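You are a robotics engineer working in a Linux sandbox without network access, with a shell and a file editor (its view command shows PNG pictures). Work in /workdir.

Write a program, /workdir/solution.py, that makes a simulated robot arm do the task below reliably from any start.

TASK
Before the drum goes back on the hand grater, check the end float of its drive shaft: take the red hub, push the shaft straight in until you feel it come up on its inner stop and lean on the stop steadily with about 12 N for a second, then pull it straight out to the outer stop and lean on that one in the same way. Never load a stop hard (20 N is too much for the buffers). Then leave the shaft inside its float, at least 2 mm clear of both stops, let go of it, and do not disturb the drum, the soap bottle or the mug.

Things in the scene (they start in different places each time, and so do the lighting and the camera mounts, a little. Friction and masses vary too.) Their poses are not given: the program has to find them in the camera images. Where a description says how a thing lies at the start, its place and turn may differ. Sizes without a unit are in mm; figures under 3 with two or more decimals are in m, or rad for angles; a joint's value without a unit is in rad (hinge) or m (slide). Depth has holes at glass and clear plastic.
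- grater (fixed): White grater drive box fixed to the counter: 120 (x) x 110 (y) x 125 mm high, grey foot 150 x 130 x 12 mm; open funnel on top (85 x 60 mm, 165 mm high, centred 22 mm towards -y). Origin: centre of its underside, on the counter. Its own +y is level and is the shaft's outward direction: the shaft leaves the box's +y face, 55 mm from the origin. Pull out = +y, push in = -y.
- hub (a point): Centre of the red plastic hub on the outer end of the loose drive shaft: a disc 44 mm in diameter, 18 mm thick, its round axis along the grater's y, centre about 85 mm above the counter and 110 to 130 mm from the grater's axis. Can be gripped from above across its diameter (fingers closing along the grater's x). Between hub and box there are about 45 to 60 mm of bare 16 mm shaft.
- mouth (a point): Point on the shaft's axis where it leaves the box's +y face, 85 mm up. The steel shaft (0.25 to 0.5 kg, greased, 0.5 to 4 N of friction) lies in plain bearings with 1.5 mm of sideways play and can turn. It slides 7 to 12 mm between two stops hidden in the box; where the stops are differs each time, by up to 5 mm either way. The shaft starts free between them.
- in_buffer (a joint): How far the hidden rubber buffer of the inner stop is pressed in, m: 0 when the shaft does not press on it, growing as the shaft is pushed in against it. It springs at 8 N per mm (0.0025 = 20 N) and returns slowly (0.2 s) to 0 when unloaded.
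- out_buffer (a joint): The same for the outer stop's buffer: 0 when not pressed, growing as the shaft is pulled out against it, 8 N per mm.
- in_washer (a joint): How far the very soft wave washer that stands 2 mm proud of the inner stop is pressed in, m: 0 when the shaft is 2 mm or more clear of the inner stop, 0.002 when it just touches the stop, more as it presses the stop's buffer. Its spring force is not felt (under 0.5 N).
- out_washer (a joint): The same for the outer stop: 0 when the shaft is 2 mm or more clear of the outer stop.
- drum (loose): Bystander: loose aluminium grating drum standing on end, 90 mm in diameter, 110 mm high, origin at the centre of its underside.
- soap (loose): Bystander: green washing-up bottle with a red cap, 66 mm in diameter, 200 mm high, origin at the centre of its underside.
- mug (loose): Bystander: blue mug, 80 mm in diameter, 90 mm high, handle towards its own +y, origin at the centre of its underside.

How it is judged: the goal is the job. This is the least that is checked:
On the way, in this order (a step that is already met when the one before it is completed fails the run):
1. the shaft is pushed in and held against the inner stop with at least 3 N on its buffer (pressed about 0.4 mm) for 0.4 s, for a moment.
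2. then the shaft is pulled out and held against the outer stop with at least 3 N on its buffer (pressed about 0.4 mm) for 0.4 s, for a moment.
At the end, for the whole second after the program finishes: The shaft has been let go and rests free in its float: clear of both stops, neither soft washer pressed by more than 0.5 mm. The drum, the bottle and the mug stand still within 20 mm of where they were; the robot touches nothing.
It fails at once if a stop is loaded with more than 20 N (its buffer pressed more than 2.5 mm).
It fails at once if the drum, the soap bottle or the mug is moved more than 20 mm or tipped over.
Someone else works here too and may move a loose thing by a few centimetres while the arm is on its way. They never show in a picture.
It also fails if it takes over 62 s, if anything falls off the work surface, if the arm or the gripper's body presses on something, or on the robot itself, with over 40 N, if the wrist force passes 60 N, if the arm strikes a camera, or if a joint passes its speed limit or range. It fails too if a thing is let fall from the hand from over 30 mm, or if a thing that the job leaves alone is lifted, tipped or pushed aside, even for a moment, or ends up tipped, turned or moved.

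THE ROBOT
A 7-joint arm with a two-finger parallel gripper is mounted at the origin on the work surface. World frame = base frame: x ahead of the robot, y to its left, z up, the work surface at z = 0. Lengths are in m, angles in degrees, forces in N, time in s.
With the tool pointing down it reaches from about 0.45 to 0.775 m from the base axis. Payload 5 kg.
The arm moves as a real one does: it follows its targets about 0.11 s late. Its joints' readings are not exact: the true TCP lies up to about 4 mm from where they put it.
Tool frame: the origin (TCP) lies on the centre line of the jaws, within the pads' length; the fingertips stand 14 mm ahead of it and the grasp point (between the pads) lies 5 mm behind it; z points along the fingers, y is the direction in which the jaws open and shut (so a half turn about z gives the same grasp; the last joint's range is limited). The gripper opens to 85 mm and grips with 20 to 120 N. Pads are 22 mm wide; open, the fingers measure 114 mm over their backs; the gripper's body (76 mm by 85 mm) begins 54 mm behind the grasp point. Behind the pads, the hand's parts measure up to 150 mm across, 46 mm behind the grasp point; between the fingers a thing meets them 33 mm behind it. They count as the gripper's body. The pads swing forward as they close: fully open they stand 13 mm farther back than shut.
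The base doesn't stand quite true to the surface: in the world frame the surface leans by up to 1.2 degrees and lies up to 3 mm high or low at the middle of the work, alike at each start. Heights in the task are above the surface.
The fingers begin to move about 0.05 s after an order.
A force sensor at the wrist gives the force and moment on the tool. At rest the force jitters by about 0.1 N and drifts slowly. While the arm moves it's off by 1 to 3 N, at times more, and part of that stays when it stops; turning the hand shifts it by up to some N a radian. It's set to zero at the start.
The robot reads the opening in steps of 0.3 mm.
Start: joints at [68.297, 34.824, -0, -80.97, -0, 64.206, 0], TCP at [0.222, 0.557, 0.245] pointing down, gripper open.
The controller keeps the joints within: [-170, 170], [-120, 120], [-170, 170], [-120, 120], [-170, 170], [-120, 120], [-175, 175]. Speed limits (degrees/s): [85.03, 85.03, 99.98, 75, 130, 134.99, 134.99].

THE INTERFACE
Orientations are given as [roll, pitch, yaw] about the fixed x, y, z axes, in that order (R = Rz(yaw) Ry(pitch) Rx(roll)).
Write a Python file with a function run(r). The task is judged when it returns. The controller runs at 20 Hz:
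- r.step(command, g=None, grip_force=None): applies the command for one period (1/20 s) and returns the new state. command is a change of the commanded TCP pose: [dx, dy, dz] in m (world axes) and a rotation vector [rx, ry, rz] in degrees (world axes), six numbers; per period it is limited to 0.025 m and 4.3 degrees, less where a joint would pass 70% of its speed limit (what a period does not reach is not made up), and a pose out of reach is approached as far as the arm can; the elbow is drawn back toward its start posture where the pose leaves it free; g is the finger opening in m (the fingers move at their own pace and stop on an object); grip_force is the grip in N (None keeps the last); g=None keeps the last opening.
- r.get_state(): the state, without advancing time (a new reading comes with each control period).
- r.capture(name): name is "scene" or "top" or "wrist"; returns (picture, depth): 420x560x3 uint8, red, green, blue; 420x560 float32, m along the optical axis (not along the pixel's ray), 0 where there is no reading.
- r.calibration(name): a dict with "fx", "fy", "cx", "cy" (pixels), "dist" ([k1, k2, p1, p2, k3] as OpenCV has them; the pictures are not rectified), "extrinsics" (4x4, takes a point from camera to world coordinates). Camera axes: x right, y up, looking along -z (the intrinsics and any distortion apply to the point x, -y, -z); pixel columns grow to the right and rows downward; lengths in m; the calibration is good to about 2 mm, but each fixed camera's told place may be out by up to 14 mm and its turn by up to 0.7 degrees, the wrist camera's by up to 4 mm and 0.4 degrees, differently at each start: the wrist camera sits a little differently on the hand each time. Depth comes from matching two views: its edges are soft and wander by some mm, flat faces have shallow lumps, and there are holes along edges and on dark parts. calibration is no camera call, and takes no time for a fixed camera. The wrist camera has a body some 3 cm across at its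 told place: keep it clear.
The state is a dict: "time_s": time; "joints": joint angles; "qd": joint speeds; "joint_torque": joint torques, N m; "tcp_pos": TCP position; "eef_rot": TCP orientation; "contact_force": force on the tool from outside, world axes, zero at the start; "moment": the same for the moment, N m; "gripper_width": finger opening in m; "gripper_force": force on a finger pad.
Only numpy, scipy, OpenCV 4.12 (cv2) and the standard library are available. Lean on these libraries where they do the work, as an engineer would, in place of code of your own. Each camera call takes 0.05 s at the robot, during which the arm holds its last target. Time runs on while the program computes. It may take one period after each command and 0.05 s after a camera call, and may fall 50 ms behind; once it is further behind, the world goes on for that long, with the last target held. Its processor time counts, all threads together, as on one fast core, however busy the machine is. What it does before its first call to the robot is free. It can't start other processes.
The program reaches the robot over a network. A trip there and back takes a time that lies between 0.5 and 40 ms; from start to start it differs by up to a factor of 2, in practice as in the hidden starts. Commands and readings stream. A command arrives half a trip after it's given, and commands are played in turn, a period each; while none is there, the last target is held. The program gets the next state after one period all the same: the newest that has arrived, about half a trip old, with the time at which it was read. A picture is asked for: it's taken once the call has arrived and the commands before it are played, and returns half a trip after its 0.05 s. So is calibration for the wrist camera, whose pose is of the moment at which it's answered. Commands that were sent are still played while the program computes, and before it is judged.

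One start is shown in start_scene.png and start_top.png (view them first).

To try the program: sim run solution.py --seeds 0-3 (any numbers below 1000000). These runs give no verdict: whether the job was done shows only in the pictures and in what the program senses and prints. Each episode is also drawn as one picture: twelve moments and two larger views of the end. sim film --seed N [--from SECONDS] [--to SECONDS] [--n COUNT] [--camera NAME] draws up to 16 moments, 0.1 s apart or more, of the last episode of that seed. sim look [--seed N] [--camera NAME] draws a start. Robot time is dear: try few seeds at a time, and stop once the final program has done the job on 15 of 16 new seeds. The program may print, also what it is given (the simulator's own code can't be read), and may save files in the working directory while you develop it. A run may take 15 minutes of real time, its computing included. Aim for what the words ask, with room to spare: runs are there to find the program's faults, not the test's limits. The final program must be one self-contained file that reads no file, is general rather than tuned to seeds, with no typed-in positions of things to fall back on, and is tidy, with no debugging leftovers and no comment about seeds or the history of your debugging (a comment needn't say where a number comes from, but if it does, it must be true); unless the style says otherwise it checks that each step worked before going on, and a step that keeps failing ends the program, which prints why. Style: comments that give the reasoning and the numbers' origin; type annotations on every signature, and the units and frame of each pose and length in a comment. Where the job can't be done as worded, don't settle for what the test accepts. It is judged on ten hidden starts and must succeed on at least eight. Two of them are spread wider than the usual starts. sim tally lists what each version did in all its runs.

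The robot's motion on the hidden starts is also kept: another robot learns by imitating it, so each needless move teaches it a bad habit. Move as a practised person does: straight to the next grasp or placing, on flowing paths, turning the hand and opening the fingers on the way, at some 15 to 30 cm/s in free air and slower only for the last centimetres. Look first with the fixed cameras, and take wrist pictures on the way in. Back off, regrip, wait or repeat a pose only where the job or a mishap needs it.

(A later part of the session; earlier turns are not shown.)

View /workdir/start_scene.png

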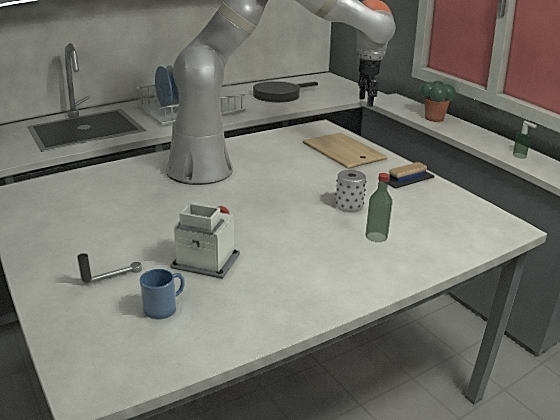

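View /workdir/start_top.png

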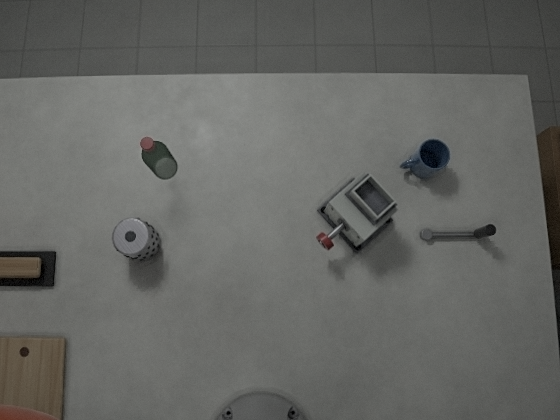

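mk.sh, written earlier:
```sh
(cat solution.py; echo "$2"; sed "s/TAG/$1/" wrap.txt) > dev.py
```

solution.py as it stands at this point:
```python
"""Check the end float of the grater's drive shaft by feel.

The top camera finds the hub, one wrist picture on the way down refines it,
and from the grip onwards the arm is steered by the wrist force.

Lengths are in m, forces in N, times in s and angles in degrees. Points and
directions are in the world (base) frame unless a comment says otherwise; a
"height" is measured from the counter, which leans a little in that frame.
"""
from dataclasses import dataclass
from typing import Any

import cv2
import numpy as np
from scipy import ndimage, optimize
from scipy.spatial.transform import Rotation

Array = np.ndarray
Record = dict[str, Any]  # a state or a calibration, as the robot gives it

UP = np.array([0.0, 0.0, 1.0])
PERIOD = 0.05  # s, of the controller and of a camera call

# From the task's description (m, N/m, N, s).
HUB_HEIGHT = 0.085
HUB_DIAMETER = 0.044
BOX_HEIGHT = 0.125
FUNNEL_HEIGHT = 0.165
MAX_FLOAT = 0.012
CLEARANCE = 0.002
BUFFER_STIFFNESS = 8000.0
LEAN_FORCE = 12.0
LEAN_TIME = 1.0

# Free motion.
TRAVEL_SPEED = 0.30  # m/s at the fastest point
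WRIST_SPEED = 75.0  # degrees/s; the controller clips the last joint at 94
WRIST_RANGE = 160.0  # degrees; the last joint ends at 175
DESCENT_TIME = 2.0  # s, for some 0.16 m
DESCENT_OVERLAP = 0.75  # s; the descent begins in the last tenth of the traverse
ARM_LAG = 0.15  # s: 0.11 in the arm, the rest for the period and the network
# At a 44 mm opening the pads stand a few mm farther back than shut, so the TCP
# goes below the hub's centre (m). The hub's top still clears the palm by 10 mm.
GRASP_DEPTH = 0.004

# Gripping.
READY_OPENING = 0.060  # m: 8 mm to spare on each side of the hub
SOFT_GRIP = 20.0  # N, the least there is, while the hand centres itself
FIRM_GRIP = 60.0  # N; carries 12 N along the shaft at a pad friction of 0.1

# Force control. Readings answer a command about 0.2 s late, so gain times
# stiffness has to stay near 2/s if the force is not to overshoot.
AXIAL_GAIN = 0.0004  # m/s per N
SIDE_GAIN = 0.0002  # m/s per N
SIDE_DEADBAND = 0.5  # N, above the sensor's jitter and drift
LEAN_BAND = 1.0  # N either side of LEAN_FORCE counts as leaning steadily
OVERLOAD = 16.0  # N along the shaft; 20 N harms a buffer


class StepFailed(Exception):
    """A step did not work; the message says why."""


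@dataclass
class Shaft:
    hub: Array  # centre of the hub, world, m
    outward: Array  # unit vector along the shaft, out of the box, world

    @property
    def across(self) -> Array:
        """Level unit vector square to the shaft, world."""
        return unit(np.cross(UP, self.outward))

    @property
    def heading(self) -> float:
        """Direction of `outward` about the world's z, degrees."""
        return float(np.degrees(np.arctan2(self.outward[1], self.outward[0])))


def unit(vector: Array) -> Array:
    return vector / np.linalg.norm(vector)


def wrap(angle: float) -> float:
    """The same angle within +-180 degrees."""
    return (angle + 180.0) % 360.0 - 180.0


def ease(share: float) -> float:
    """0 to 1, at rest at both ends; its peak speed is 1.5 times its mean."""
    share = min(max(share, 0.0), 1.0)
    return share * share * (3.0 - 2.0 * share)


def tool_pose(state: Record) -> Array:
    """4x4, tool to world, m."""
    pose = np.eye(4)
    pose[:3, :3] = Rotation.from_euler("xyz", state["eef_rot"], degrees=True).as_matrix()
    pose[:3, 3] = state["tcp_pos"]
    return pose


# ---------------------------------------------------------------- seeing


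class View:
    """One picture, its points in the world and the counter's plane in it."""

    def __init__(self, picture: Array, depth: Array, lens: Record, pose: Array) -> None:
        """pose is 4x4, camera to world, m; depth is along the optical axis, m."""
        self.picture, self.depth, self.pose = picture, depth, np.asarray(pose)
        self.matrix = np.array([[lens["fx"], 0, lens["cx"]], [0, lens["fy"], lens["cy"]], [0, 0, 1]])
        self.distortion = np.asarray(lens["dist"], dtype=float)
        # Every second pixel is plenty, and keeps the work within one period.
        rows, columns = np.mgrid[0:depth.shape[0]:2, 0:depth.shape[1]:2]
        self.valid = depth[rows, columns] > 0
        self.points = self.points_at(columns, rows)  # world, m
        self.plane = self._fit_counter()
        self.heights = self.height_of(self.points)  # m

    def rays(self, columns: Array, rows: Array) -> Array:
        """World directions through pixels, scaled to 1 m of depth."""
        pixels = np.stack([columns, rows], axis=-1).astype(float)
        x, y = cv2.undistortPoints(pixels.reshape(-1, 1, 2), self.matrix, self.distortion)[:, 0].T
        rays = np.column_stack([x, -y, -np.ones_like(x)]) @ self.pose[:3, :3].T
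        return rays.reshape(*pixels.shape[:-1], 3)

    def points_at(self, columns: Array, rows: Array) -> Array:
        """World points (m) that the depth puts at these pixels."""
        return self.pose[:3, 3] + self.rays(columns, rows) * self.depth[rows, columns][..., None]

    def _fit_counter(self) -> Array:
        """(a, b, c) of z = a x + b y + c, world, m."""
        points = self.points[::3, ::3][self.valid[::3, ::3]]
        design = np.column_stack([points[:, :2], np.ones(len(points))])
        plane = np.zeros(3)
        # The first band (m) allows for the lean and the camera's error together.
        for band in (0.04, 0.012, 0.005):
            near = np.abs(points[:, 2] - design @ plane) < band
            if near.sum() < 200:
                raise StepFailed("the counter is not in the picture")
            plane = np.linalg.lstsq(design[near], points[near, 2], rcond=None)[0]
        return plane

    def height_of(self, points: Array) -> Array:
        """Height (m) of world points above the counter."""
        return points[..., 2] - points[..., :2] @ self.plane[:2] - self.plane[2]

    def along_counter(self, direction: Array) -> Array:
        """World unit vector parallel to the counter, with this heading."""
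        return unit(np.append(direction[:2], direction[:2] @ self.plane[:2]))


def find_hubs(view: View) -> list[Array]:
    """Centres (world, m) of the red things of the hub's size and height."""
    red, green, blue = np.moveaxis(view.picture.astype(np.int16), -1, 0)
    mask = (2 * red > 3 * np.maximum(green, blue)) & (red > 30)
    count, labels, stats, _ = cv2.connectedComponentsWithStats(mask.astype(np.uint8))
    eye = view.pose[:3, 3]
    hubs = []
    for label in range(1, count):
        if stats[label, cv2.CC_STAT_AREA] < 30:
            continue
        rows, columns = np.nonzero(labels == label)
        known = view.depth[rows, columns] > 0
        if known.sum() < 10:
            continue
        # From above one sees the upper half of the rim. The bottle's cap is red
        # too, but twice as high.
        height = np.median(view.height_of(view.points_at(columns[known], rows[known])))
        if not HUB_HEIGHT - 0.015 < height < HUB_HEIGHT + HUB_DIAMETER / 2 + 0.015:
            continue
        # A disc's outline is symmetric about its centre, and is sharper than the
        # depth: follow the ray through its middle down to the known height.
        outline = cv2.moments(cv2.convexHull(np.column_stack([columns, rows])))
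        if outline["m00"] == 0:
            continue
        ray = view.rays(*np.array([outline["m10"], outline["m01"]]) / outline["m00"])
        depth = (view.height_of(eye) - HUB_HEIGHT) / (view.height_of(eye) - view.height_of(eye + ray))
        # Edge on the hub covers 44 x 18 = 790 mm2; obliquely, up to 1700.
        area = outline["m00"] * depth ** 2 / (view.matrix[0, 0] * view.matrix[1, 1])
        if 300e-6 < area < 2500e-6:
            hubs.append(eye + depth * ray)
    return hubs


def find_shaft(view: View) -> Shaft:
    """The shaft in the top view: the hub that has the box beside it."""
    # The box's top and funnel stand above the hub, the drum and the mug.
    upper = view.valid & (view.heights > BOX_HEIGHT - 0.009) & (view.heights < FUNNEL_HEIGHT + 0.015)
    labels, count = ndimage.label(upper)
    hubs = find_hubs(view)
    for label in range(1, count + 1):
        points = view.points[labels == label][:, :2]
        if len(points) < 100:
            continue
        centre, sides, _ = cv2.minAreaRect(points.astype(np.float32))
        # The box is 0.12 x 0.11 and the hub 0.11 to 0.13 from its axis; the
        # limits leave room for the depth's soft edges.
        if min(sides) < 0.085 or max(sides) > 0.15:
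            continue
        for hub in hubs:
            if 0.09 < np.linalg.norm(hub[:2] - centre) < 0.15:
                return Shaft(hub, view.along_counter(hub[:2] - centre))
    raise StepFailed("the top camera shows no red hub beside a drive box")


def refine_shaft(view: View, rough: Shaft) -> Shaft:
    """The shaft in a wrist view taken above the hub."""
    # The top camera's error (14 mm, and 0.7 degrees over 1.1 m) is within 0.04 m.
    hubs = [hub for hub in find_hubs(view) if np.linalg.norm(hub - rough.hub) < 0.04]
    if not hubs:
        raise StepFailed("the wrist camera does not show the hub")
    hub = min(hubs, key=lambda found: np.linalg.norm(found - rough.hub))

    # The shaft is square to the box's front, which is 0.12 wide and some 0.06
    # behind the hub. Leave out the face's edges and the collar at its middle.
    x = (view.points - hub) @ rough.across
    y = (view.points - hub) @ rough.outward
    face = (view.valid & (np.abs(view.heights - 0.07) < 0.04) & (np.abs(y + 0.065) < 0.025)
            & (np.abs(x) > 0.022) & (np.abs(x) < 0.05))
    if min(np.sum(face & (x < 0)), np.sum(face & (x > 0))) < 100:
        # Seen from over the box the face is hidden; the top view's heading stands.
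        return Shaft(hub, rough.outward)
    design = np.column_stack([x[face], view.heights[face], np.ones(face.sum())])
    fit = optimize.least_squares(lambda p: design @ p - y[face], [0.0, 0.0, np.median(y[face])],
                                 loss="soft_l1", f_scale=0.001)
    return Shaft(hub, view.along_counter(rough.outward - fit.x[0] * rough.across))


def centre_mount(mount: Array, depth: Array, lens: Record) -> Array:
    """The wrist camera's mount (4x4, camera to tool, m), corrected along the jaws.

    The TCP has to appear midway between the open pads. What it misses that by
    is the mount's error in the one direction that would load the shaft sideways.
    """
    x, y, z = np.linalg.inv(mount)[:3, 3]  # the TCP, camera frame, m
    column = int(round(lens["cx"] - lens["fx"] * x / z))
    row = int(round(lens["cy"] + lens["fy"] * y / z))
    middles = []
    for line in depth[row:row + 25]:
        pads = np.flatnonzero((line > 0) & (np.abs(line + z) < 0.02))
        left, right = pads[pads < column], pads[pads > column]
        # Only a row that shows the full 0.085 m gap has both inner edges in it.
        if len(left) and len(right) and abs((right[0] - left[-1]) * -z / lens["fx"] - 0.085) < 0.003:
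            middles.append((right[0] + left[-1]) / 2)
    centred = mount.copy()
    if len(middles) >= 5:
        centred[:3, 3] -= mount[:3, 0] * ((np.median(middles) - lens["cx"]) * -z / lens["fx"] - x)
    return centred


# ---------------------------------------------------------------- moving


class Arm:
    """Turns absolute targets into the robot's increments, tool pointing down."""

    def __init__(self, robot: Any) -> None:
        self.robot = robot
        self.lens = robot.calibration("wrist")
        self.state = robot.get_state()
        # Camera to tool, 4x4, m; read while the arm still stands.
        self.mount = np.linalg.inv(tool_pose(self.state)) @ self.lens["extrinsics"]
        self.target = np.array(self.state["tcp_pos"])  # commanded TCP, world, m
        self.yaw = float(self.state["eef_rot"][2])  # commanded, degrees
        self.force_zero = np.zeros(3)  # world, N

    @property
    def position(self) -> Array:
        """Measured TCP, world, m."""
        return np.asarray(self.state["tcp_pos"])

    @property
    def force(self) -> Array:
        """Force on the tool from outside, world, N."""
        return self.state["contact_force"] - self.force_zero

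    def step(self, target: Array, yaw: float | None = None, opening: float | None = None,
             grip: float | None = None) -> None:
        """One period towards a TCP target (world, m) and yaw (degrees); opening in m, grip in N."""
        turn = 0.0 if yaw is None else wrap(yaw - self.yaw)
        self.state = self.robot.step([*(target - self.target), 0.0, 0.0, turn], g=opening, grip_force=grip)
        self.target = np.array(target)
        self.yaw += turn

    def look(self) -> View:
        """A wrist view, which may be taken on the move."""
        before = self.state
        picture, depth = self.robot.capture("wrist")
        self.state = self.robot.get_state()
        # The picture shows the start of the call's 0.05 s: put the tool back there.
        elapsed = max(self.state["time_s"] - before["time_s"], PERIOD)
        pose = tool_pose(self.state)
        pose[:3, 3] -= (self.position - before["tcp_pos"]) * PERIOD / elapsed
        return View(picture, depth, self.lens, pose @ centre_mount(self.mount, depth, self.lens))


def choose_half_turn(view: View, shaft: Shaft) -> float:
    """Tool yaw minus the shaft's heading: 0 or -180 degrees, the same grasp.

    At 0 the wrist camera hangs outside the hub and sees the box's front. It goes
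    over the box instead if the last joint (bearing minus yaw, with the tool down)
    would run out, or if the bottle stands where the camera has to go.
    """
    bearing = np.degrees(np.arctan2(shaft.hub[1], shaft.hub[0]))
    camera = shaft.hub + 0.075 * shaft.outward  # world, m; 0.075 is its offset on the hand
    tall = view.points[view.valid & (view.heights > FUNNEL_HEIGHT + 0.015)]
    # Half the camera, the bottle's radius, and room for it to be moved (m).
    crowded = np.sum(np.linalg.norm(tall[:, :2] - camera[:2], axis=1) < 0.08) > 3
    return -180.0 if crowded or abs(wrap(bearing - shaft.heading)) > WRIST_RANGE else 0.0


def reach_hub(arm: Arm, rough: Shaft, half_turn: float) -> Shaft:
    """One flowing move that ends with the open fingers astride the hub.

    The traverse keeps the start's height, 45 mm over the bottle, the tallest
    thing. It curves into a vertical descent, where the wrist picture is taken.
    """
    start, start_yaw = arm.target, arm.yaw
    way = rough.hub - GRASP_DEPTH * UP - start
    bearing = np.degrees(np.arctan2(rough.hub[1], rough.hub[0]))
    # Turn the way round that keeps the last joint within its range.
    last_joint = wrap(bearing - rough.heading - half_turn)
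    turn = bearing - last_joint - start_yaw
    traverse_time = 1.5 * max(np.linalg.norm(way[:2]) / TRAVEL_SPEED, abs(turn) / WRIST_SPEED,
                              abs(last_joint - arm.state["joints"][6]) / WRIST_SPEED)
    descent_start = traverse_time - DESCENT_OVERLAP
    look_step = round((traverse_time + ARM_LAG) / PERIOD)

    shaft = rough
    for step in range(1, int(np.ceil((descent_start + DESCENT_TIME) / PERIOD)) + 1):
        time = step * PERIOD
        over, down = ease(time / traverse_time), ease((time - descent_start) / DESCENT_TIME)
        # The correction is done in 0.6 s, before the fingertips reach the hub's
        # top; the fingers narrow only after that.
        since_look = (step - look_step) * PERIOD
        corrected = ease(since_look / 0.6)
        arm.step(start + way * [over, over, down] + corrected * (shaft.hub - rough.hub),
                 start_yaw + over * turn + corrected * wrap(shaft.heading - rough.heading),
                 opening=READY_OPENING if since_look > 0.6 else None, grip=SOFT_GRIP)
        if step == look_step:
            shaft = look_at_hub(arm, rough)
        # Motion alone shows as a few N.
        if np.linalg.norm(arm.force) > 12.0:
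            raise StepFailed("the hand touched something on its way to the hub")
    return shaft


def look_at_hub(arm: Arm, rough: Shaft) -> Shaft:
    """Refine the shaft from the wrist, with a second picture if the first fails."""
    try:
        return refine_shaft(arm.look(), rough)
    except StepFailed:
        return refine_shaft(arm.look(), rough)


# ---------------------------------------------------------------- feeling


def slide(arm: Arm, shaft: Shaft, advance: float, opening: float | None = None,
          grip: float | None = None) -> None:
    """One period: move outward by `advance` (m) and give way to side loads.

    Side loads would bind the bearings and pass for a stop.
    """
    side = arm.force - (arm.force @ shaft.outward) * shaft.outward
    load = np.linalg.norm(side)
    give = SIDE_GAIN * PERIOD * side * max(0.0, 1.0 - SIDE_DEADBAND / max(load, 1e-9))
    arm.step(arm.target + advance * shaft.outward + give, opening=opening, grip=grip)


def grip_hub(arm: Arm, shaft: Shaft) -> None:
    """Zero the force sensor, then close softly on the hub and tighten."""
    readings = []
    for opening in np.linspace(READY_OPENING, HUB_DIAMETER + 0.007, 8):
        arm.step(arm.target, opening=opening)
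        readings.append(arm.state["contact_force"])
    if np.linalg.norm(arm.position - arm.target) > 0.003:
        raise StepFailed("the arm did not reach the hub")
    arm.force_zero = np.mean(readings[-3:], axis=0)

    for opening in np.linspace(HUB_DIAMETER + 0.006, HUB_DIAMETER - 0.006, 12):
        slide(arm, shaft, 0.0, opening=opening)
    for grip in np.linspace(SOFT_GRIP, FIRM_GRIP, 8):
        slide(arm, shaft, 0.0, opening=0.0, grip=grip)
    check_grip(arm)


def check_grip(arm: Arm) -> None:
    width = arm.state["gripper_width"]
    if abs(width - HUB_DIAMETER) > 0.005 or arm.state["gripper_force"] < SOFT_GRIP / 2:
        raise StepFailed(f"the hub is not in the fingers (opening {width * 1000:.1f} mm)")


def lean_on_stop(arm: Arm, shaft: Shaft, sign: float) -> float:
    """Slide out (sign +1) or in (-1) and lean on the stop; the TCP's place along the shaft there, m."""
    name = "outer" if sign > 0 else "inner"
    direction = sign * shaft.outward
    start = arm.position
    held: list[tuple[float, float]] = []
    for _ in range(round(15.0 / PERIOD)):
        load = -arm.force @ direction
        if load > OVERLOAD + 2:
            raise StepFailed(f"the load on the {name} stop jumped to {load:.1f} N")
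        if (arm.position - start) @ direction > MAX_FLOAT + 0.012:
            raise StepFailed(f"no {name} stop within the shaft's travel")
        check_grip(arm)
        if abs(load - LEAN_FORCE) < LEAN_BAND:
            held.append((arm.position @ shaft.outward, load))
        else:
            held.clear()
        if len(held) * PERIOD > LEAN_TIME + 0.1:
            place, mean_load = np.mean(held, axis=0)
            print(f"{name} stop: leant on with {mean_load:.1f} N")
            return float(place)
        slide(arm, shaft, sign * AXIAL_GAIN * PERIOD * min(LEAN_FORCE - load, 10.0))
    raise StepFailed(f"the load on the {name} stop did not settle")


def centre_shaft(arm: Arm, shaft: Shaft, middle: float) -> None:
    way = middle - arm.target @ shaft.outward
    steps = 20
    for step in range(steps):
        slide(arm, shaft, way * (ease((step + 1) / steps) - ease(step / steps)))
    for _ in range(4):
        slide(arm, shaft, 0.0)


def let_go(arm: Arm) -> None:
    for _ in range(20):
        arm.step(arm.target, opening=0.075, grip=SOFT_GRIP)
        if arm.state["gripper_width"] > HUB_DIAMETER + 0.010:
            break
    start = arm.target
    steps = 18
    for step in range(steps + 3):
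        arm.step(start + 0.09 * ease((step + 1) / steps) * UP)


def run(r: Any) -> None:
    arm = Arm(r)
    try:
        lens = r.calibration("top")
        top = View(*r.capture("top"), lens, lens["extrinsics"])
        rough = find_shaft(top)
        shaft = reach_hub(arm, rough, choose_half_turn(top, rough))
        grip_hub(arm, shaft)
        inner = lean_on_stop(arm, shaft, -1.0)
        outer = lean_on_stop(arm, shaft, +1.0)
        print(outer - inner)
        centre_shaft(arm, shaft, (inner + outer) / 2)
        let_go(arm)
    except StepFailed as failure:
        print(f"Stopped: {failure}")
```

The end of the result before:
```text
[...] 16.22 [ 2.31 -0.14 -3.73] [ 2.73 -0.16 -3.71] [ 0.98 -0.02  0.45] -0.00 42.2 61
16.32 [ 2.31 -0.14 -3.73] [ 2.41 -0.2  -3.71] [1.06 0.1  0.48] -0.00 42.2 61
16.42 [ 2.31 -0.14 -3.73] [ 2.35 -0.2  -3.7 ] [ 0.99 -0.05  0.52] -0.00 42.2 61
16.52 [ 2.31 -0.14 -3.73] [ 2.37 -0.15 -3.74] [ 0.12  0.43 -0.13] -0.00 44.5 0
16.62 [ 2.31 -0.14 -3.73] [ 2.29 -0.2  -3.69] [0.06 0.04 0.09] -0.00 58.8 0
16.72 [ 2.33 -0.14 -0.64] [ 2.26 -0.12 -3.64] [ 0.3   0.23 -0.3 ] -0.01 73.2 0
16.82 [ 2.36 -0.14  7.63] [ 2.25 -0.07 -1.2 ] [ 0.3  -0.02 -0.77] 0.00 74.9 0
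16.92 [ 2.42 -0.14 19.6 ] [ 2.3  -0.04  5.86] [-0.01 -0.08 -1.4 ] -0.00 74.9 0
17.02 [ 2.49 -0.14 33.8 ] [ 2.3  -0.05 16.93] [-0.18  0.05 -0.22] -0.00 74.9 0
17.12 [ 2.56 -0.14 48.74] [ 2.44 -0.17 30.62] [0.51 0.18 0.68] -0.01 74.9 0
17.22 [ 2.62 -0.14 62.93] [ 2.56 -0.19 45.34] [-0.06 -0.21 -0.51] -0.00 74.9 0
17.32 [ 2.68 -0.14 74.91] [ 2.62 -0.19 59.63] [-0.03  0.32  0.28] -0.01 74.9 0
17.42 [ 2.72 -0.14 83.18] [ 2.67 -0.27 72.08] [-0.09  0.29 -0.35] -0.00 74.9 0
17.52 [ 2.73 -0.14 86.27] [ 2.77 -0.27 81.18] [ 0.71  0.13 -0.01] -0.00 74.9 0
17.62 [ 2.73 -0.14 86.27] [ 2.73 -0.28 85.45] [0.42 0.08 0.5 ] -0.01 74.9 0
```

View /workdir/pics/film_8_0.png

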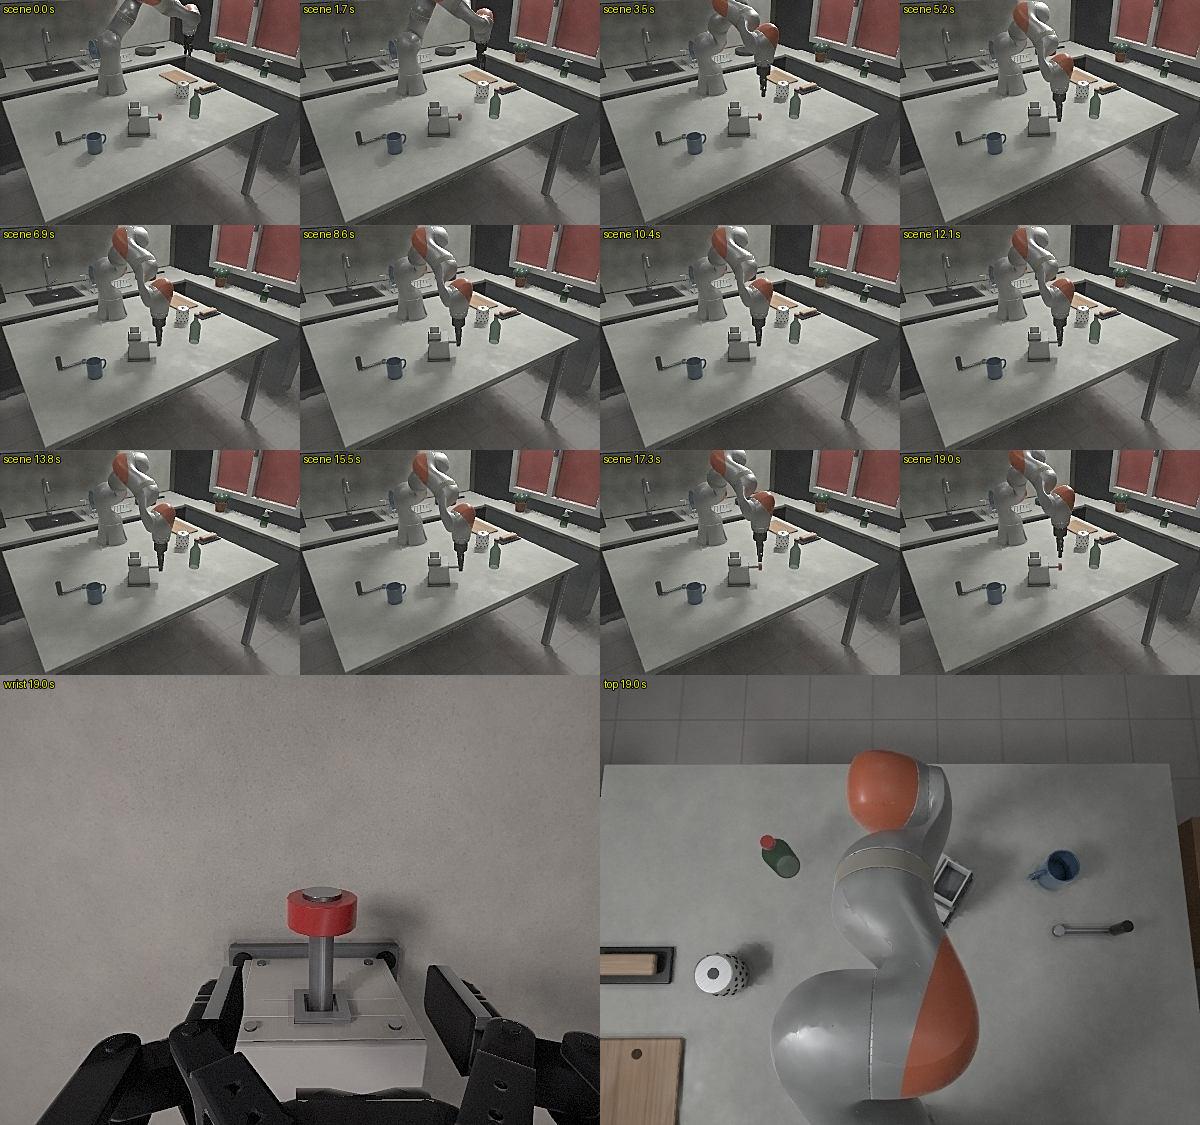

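```bash
cd /workdir; cat > ed.py <<'E'
s=open('solution.py').read()
def rep(a,b):
    global s
    assert s.count(a)==1,a
    s=s.replace(a,b)
rep("from dataclasses import dataclass\nfrom typing import Any\n","from collections.abc import Callable\nfrom dataclasses import dataclass\nfrom typing import Any\n")
rep('''MAX_FLOAT = 0.012
CLEARANCE = 0.002
BUFFER_STIFFNESS = 8000.0
LEAN_FORCE = 12.0
LEAN_TIME = 1.0
''','''MIN_FLOAT = 0.007
MAX_FLOAT = 0.012
MAX_DRAG = 4.0
LEAN_FORCE = 12.0
LEAN_TIME = 1.0
FULL_OPENING = 0.085
MIN_REACH = 0.45
''')
rep("(m, N/m, N, s)","(m, N, s)")
rep('''GRASP_DEPTH = 0.004
''','''GRASP_DEPTH = 0.004
RETREAT = 0.10  # m, straight up: clear of the box, and high enough to see the hub
''')
rep('''# Force control. Readings answer a command about 0.2 s late, so gain times
# stiffness has to stay near 2/s if the force is not to overshoot.
AXIAL_GAIN = 0.0004  # m/s per N
''','''# Force control. Readings answer a command about 0.2 s late, so gain times
# stiffness has to stay near 2/s if the force is not to overshoot. Buffer and
# arm in series measure some 4 N/mm; sideways the arm alone is about twice that.
AXIAL_GAIN = 0.00055  # m/s per N; makes 6.6 mm/s while the shaft slides free
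''')
rep("OVERLOAD = 16.0  # N along the shaft; 20 N harms a buffer","OVERLOAD = 18.0  # N at the wrist along the shaft; 20 N harms a buffer")
rep("abs((right[0] - left[-1]) * -z / lens[\"fx\"] - 0.085) < 0.003","abs((right[0] - left[-1]) * -z / lens[\"fx\"] - FULL_OPENING) < 0.003")
rep("the full 0.085 m gap","the full gap")
rep('''    count, labels, stats, _ = cv2.connectedComponentsWithStats(mask.astype(np.uint8))
''','''    # Closing bridges a highlight that runs across the rim.
    mask = cv2.morphologyEx(mask.astype(np.uint8), cv2.MORPH_CLOSE, np.ones((5, 5), np.uint8))
    count, labels, stats, _ = cv2.connectedComponentsWithStats(mask)
''')
rep('''def tool_pose(''','''def bearing(point: Array) -> float:
    """Direction of a world point or vector about the world's z, degrees."""
    return float(np.degrees(np.arctan2(point[1], point[0])))


def twice(attempt: Callable[[], Any]) -> Any:
    """The attempt's result, trying once more if it fails."""
    try:
        return attempt()
    except StepFailed as failure:
        print(f"Trying again: {failure}")
        return attempt()


def tool_pose(''')
rep("return float(np.degrees(np.arctan2(self.outward[1], self.outward[0])))","return bearing(self.outward)")
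s=s[:s.index("def choose_half_turn")]+'''def choose_half_turn(view: View, shaft: Shaft) -> float:
    """Tool yaw minus the shaft's heading: 0 or 180 degrees, the same grasp.

    At 0 the wrist camera hangs outside the hub and sees the box's front. It goes
    over the box instead if the last joint (bearing minus yaw, with the tool down)
    would run out, or if the bottle stands where the camera has to go.
    """
    last_joint = abs(wrap(bearing(shaft.hub) - shaft.heading))
    camera = shaft.hub + 0.075 * shaft.outward  # world, m; 0.075 is its offset on the hand
    tall = view.points[view.valid & (view.heights > FUNNEL_HEIGHT + 0.015)]
    # Half the camera, the bottle's radius, and room for it to be moved (m).
    crowded = np.sum(np.linalg.norm(tall[:, :2] - camera[:2], axis=1) < 0.08) > 3
    if last_joint > WRIST_RANGE or (crowded and 180.0 - last_joint < WRIST_RANGE):
        return 180.0
    return 0.0


def survey(robot: Any) -> tuple[Shaft, float]:
    """The shaft as the top camera has it, and the half turn (degrees) to grip it with."""
    lens = robot.calibration("top")
    view = View(*robot.capture("top"), lens, lens["extrinsics"])
    shaft = find_shaft(view)
    return shaft, choose_half_turn(view, shaft)


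def reach_hub(arm: Arm, rough: Shaft, half_turn: float) -> Shaft:
    """One flowing move that ends with the open fingers astride the hub.

    The traverse keeps the start's height, 45 mm over the bottle, the tallest
    thing. It curves into a vertical descent, where the wrist picture is taken.
    half_turn is in degrees; the result is the shaft as that picture has it.
    """
    start, start_yaw = arm.target, arm.yaw
    way = rough.hub - GRASP_DEPTH * UP - start
    # A straight line that would pass too near the base is bowed outward (world, m).
    midway = (start + way / 2) * [1.0, 1.0, 0.0]
    bow = max(0.0, MIN_REACH - np.linalg.norm(midway)) * unit(midway)
    # Turn the way round that keeps the last joint within its range.
    last_joint = wrap(bearing(rough.hub) - rough.heading - half_turn)
    turn = bearing(rough.hub) - last_joint - start_yaw
    traverse_time = 1.5 * max(np.linalg.norm(way[:2]) / TRAVEL_SPEED, abs(turn) / WRIST_SPEED,
                              abs(last_joint - arm.state["joints"][6]) / WRIST_SPEED, 4 * PERIOD)
    descent_start = max(0.0, traverse_time - DESCENT_OVERLAP)
    look_step = round((traverse_time + ARM_LAG) / PERIOD)

    shaft = rough
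    for step in range(1, int(np.ceil((descent_start + DESCENT_TIME) / PERIOD)) + 1):
        time = step * PERIOD
        over, down = ease(time / traverse_time), ease((time - descent_start) / DESCENT_TIME)
        path = start + way * [over, over, down] + 4 * over * (1 - over) * bow
        # The correction is done in 0.6 s, as the fingertips come to the hub's
        # top; the fingers narrow only after that.
        corrected = ease((step - look_step) * PERIOD / 0.6)
        arm.step(path + corrected * (shaft.hub - rough.hub),
                 start_yaw + over * turn + corrected * wrap(shaft.heading - rough.heading),
                 opening=READY_OPENING if corrected == 1.0 else FULL_OPENING, grip=SOFT_GRIP)
        if step == look_step:
            shaft = twice(lambda: refine_shaft(arm.look(), rough))
        if np.linalg.norm(arm.force) > BUMP_FORCE:
            raise StepFailed("the hand touched something on its way to the hub")
    return shaft


def let_go(arm: Arm) -> None:
    """Open, and rise as soon as the pads are 5 mm off the hub."""
    for _ in range(round(1.0 / PERIOD)):
        arm.step(arm.target, opening=FULL_OPENING, grip=SOFT_GRIP)
        if arm.state["gripper_width"] > HUB_DIAMETER + 0.010:
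            break
    else:
        raise StepFailed("the fingers do not open")
    start = arm.target
    for time in np.arange(PERIOD, RETREAT_TIME + ARM_LAG, PERIOD):
        arm.step(start + RETREAT * ease(time / RETREAT_TIME) * UP)


# ---------------------------------------------------------------- feeling


def slide(arm: Arm, shaft: Shaft, advance: float, opening: float | None = None,
          grip: float | None = None) -> None:
    """One period: move outward by `advance` (m) and give way to side loads.

    Side loads would bind the bearings and pass for a stop. Opening in m, grip in N.
    """
    side = arm.force - (arm.force @ shaft.outward) * shaft.outward
    excess = 1.0 - SIDE_DEADBAND / max(np.linalg.norm(side), SIDE_DEADBAND)
    give = SIDE_GAIN * PERIOD * excess * side
    arm.step(arm.target + advance * shaft.outward + give, opening=opening, grip=grip)


def check_grip(arm: Arm) -> None:
    """The pads have to be loaded, at the hub's width; they give 2 mm under a firm grip."""
    width = arm.state["gripper_width"]
    if abs(width - HUB_DIAMETER) > 0.005 or arm.state["gripper_force"] < SOFT_GRIP / 2:
        raise StepFailed(f"the hub is not in the fingers (opening {width * 1000:.1f} mm)")


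def grip_hub(arm: Arm, shaft: Shaft) -> None:
    """Close on the hub in one slow stroke, and tighten once the hand is centred."""
    # The sensor keeps an offset from the traverse. Take it off while the arm
    # settles and the pads are still 4 mm clear of the hub.
    readings = []
    for opening in np.linspace(READY_OPENING, HUB_DIAMETER + 0.008, 7):
        arm.step(arm.target, opening=opening)
        readings.append(arm.state["contact_force"])
    if np.linalg.norm(arm.position - arm.target) > 0.003:
        raise StepFailed("the arm did not reach the hub")
    arm.force_zero = np.mean(readings[-3:], axis=0)

    for opening in np.linspace(HUB_DIAMETER + 0.007, HUB_DIAMETER - 0.004, 9):
        slide(arm, shaft, 0.0, opening=opening)
    for grip in np.linspace(SOFT_GRIP, FIRM_GRIP, 5):
        slide(arm, shaft, 0.0, opening=0.0, grip=grip)
    # A side load of 3 N adds little to the bearings' drag; more is waited out.
    for _ in range(round(2.0 / PERIOD)):
        check_grip(arm)
        if np.linalg.norm(np.cross(arm.force, shaft.outward)) < 3.0:
            return
        slide(arm, shaft, 0.0)
    raise StepFailed("the grip keeps loading the shaft sideways")


def take_hub(arm: Arm, rough: Shaft, half_turn: float) -> Shaft:
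    """Reach and grip (half_turn in degrees); after a miss the hand is left open and raised."""
    try:
        shaft = reach_hub(arm, rough, half_turn)
        grip_hub(arm, shaft)
    except StepFailed:
        let_go(arm)
        raise
    return shaft


def lean_on_stop(arm: Arm, shaft: Shaft, sign: float, slack: float) -> float:
    """Slide out (sign +1) or in (-1) and lean on that stop.

    After `slack` (m) of travel the shaft is sure to be sliding. The least force
    from then on is the bearings' drag, which never reaches the stop and so is
    added to the push. Returns the TCP's coordinate along `outward` (m) at which
    the shaft just touches the stop.
    """
    name = "outer" if sign > 0 else "inner"
    direction = sign * shaft.outward
    start = arm.position
    drag: float | None = None  # N
    pressing: list[tuple[float, float]] = []  # (load on the stop, N; TCP along outward, m)
    steady = 0  # readings in a row within the band
    for _ in range(round(12.0 / PERIOD)):
        push, travel = -arm.force @ direction, (arm.position - start) @ direction
        check_grip(arm)
        if push > OVERLOAD:
            raise StepFailed(f"the push on the {name} stop jumped to {push:.1f} N")
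        # The float and two pressed buffers come to 0.016 m at most.
        if travel > MAX_FLOAT + 0.008:
            raise StepFailed(f"no {name} stop within the shaft's travel")
        if travel > slack:
            drag = float(np.clip(push, 0.0, MAX_DRAG if drag is None else drag))
        load = push - (drag or 0.0)

        pressing = [*pressing, (load, arm.position @ shaft.outward)] if load > 2.0 else []
        steady = steady + 1 if abs(load - LEAN_FORCE) < LEAN_BAND else 0
        if steady > round(LEAN_TIME / PERIOD) + 1:
            loads, places = np.transpose(pressing)
            print(f"Leant on the {name} stop with {loads[-steady:].mean():.1f} N "
                  f"(plus {drag or 0.0:.1f} N of drag).")
            # The buffer is a linear spring: follow it back to no load.
            return float(np.polyfit(loads, places, 1)[1])
        slide(arm, shaft, sign * AXIAL_GAIN * PERIOD * min(LEAN_FORCE - load, LEAN_FORCE))
    raise StepFailed(f"the load on the {name} stop did not settle")


def centre_shaft(arm: Arm, shaft: Shaft, middle: float) -> None:
    """Bring the TCP to the coordinate `middle` (m) along `outward`, and check that it is free there."""
    way = middle - arm.target @ shaft.outward
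    for time in np.arange(0.0, CENTRING_TIME + ARM_LAG, PERIOD):
        slide(arm, shaft, way * (ease((time + PERIOD) / CENTRING_TIME) - ease(time / CENTRING_TIME)))
    # The shortest float leaves 1.5 mm to spare beyond the 2 mm; allow half of it.
    for _ in range(round(1.0 / PERIOD)):
        check_grip(arm)
        miss = middle - arm.position @ shaft.outward
        if abs(miss) < 0.00075 and abs(arm.force @ shaft.outward) < MAX_DRAG + 2.0:
            return
        slide(arm, shaft, 0.1 * miss)
    raise StepFailed("the shaft does not come free in the middle of its float")


def check_end_float(arm: Arm, shaft: Shaft) -> float:
    """Lean on both stops and leave the shaft midway between them; the float, m."""
    # At first only the grip has to be taken up; on the way out the inner buffer
    # also has to unload (1.5 mm, and a little more in the hand).
    inner = lean_on_stop(arm, shaft, -1.0, slack=0.0006)
    outer = lean_on_stop(arm, shaft, +1.0, slack=0.004)
    centre_shaft(arm, shaft, (inner + outer) / 2)
    if not MIN_FLOAT - 0.0015 < outer - inner < MAX_FLOAT + 0.0015:
        raise StepFailed(f"a float of {(outer - inner) * 1000:.1f} mm means a jam or a slip")
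    return outer - inner


def run(r: Any) -> None:
    arm = Arm(r)
    try:
        rough, half_turn = twice(lambda: survey(r))
        shaft = twice(lambda: take_hub(arm, rough, half_turn))
        try:
            end_float = check_end_float(arm, shaft)
        finally:
            let_go(arm)
        print(f"End float {end_float * 1000:.1f} mm; the shaft is left in the middle of it.")
    except StepFailed as failure:
        print(f"Stopped: {failure}.")
'''
rep('''high enough to see the hub
''','''high enough to see the hub
RETREAT_TIME = 0.8  # s
BUMP_FORCE = 12.0  # N; motion alone shows as 1 to 3
''')
rep('''OVERLOAD = 18.0''','''CENTRING_TIME = 0.9  # s, for 6 to 9 mm
OVERLOAD = 18.0''')
open('solution.py','w').write(s)
w=open('wrap.txt').read()
w=w.replace("    try: _run(R)\n",'''    try:
        _run(R)
        # independent check: hub-to-box distance, before and after
        def gap(v,hub,out):
            ac=np.cross(UP,out);x=(v.points-hub)@ac;y=(v.points-hub)@out
            m=v.valid&(abs(v.heights-.07)<.04)&(abs(y+.065)<.025)&(abs(x)>.022)&(abs(x)<.05)
            return -np.median(y[m])
        first=_D['refine_shaft'];g0=gap(_D.pop('v'),*first)
        for _ in range(8): r.step([0]*6)
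        c=r.calibration('wrist');v=View(*r.capture('wrist'),c,c['extrinsics']);g1=gap(v,find_hubs(v)[0],first[1])
        i,o=_D['stops'];mid=(i+o)/2-first[0]@first[1]
        L=R.log;k=dict(_D['marks'])['grip_hub']+7;F=np.array([l[0]['contact_force']-_D['zero'] for l in L[k:]]);a=F@first[1]
        print(f"shift seen {1000*(g1-g0):.2f} felt {1000*mid:.2f}; axial {a.max():.1f} {a.min():.1f} side {np.linalg.norm(np.cross(F,first[1]),axis=1).max():.1f}; maxjoint {np.abs([l[0]['joints'] for l in L]).max(0).round()} corr {(1000*(first[0]-_D['find_shaft'][0])).round()} {bearing(first[1]):.1f} {bearing(_D['find_shaft'][1]):.1f}")
''').replace("        if name=='grip_hub'","        if name=='refine_shaft': _D['v']=a[0]\n        if name=='lean_on_stop': _D.setdefault('stops',[]).append(o)\n        if name=='grip_hub'").replace("del _D['R']","del _D['R'];_D.pop('v',0)")
open('wrap.txt','w').write(w)
E
python3 ed.py; sh mk.sh c; sim run dev.py --seeds 1-4
```

```bash
cd /workdir; for s in $(seq 12 47); do sim look --seed $s --camera top; done | awk '{print $2}' > looks.txt; python3 -c "
import cv2,numpy as np
fs=open('looks.txt').read().split()+[f'pics/look_{i}.png' for i in range(1,13)]
T=[]
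for f in fs:
    im=cv2.imread(f);b,g,r=np.moveaxis(im.astype(np.int16),-1,0)
    m=cv2.morphologyEx(((2*r>3*np.maximum(g,b))&(r>30)).astype(np.uint8),cv2.MORPH_CLOSE,np.ones((5,5),np.uint8))
    n,l,st,c=cv2.connectedComponentsWithStats(m)
    print([(int(s[4]),int(x[0]),int(x[1])) for s,x in zip(st[1:],c[1:]) if s[4]>8 and x[0]>190],end=' ')
    im[m>0]=(0,255,255);T.append(cv2.resize(im[90:350,90:500],None,fx=.7,fy=.7))
cv2.imwrite('m.png',np.vstack([np.hstack(T[i*6:i*6+6]) for i in range(8)]))"
```

View /workdir/m.png

```text
seed 1: ran (16.07 s)
  peaks (forces smoothed over 0.04 s; joint_speed as a share of its limit): {'wrist_N': 13.07, 'joint_speed': 0.36}
  printed:
    Leant on the inner stop with 11.7 N (plus 1.1 N of drag).
    Leant on the outer stop with 11.7 N (plus 0.9 N of drag).
    End float 9.3 mm; the shaft is left in the middle of it.
    shift seen 0.91 felt 1.32; axial 13.1 -13.1 side 2.7; maxjoint [68. 52.  1. 93.  1. 64. 95.] corr [ 12. -24.   6.] 101.4 99.9
    d/c_626_106.pkl
seed 2: ran (15.97 s)
  peaks (forces smoothed over 0.04 s; joint_speed as a share of its limit): {'wrist_N': 13.12, 'joint_speed': 0.37}
  printed:
    Leant on the inner stop with 11.7 N (plus 1.2 N of drag).
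    Leant on the outer stop with 11.8 N (plus 0.8 N of drag).
    End float 7.7 mm; the shaft is left in the middle of it.
    shift seen 1.26 felt 1.41; axial 13.2 -12.9 side 2.1; maxjoint [ 68.  38.  14. 110.   7.  64.  92.] corr [-12.  -7.  -9.] 70.6 70.1
    d/c_484_-119.pkl
seed 3: ran (16.81 s)
  peaks (forces smoothed over 0.04 s; joint_speed as a share of its limit): {'wrist_N': 13.08, 'joint_speed': 0.37}
  printed:
    Leant on the inner stop with 11.7 N (plus 1.0 N of drag).
    Leant on the outer stop with 11.9 N (plus 0.8 N of drag).
    End float 10.3 mm; the shaft is left in the middle of it.
    shift seen 2.02 felt 1.84; axial 13.0 -13.0 side 1.7; maxjoint [ 68.  46.  10. 106.   5.  64.  87.] corr [-2.  3. -7.] 74.9 74.2
    d/c_580_-96.pkl
seed 4: ran (16.42 s)
  peaks (forces smoothed over 0.04 s; joint_speed as a share of its limit): {'wrist_N': 12.91, 'joint_speed': 0.36}
  printed:
    Leant on the inner stop with 11.7 N (plus 0.9 N of drag).
    Leant on the outer stop with 11.9 N (plus 0.6 N of drag).
    End float 10.9 mm; the shaft is left in the middle of it.
    shift seen 2.69 felt 2.24; axial 13.0 -12.8 side 2.4; maxjoint [ 68.  46.   9. 103.   5.  64.  74.] corr [  4. -12.  11.] 69.8 67.5
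    d/c_566_2.pkl
seed 1 drawn, picture: /workdir/pics/film_12_1.png
seed 2 drawn, picture: /workdir/pics/film_12_2.png
seed 3 drawn, picture: /workdir/pics/film_12_3.png
seed 4 drawn, picture: /workdir/pics/film_12_4.png
4 run
```

```text
[(134, 190, 245)] [(101, 209, 182)] [(143, 262, 178)] [(80, 273, 150)] [(139, 320, 205)] [(92, 316, 168)] [(120, 261, 191)] [(106, 231, 172)] [(126, 301, 250)] [(59, 223, 208)] [(127, 283, 220)] [(123, 215, 170)] [(132, 236, 235)] [(92, 338, 221)] [(114, 292, 242)] [(116, 293, 228)] [(115, 270, 209)] [(146, 286, 242)] [(127, 298, 243)] [(112, 258, 192)] [(138, 267, 226)] [(124, 234, 158)] [(88, 232, 225)] [(65, 317, 227)] [(82, 255, 229)] [(154, 276, 264)] [(107, 264, 231)] [(136, 245, 210)] [(106, 266, 205)] [(130, 200, 235)] [(121, 246, 204)] [(158, 326, 237)] [(122, 305, 214)] [(136, 235, 257)] [(132, 291, 183)] [(117, 245, 152)] [(126, 264, 165)] [(129, 222, 181)] [(134, 309, 246)] [(131, 308, 194)] [(129, 267, 206)] [(133, 220, 224)] [(87, 264, 210)] [(129, 244, 180)] [(132, 204, 232)] [(133, 296, 254)] [(90, 334, 192)] [(119, 283, 233)]
```

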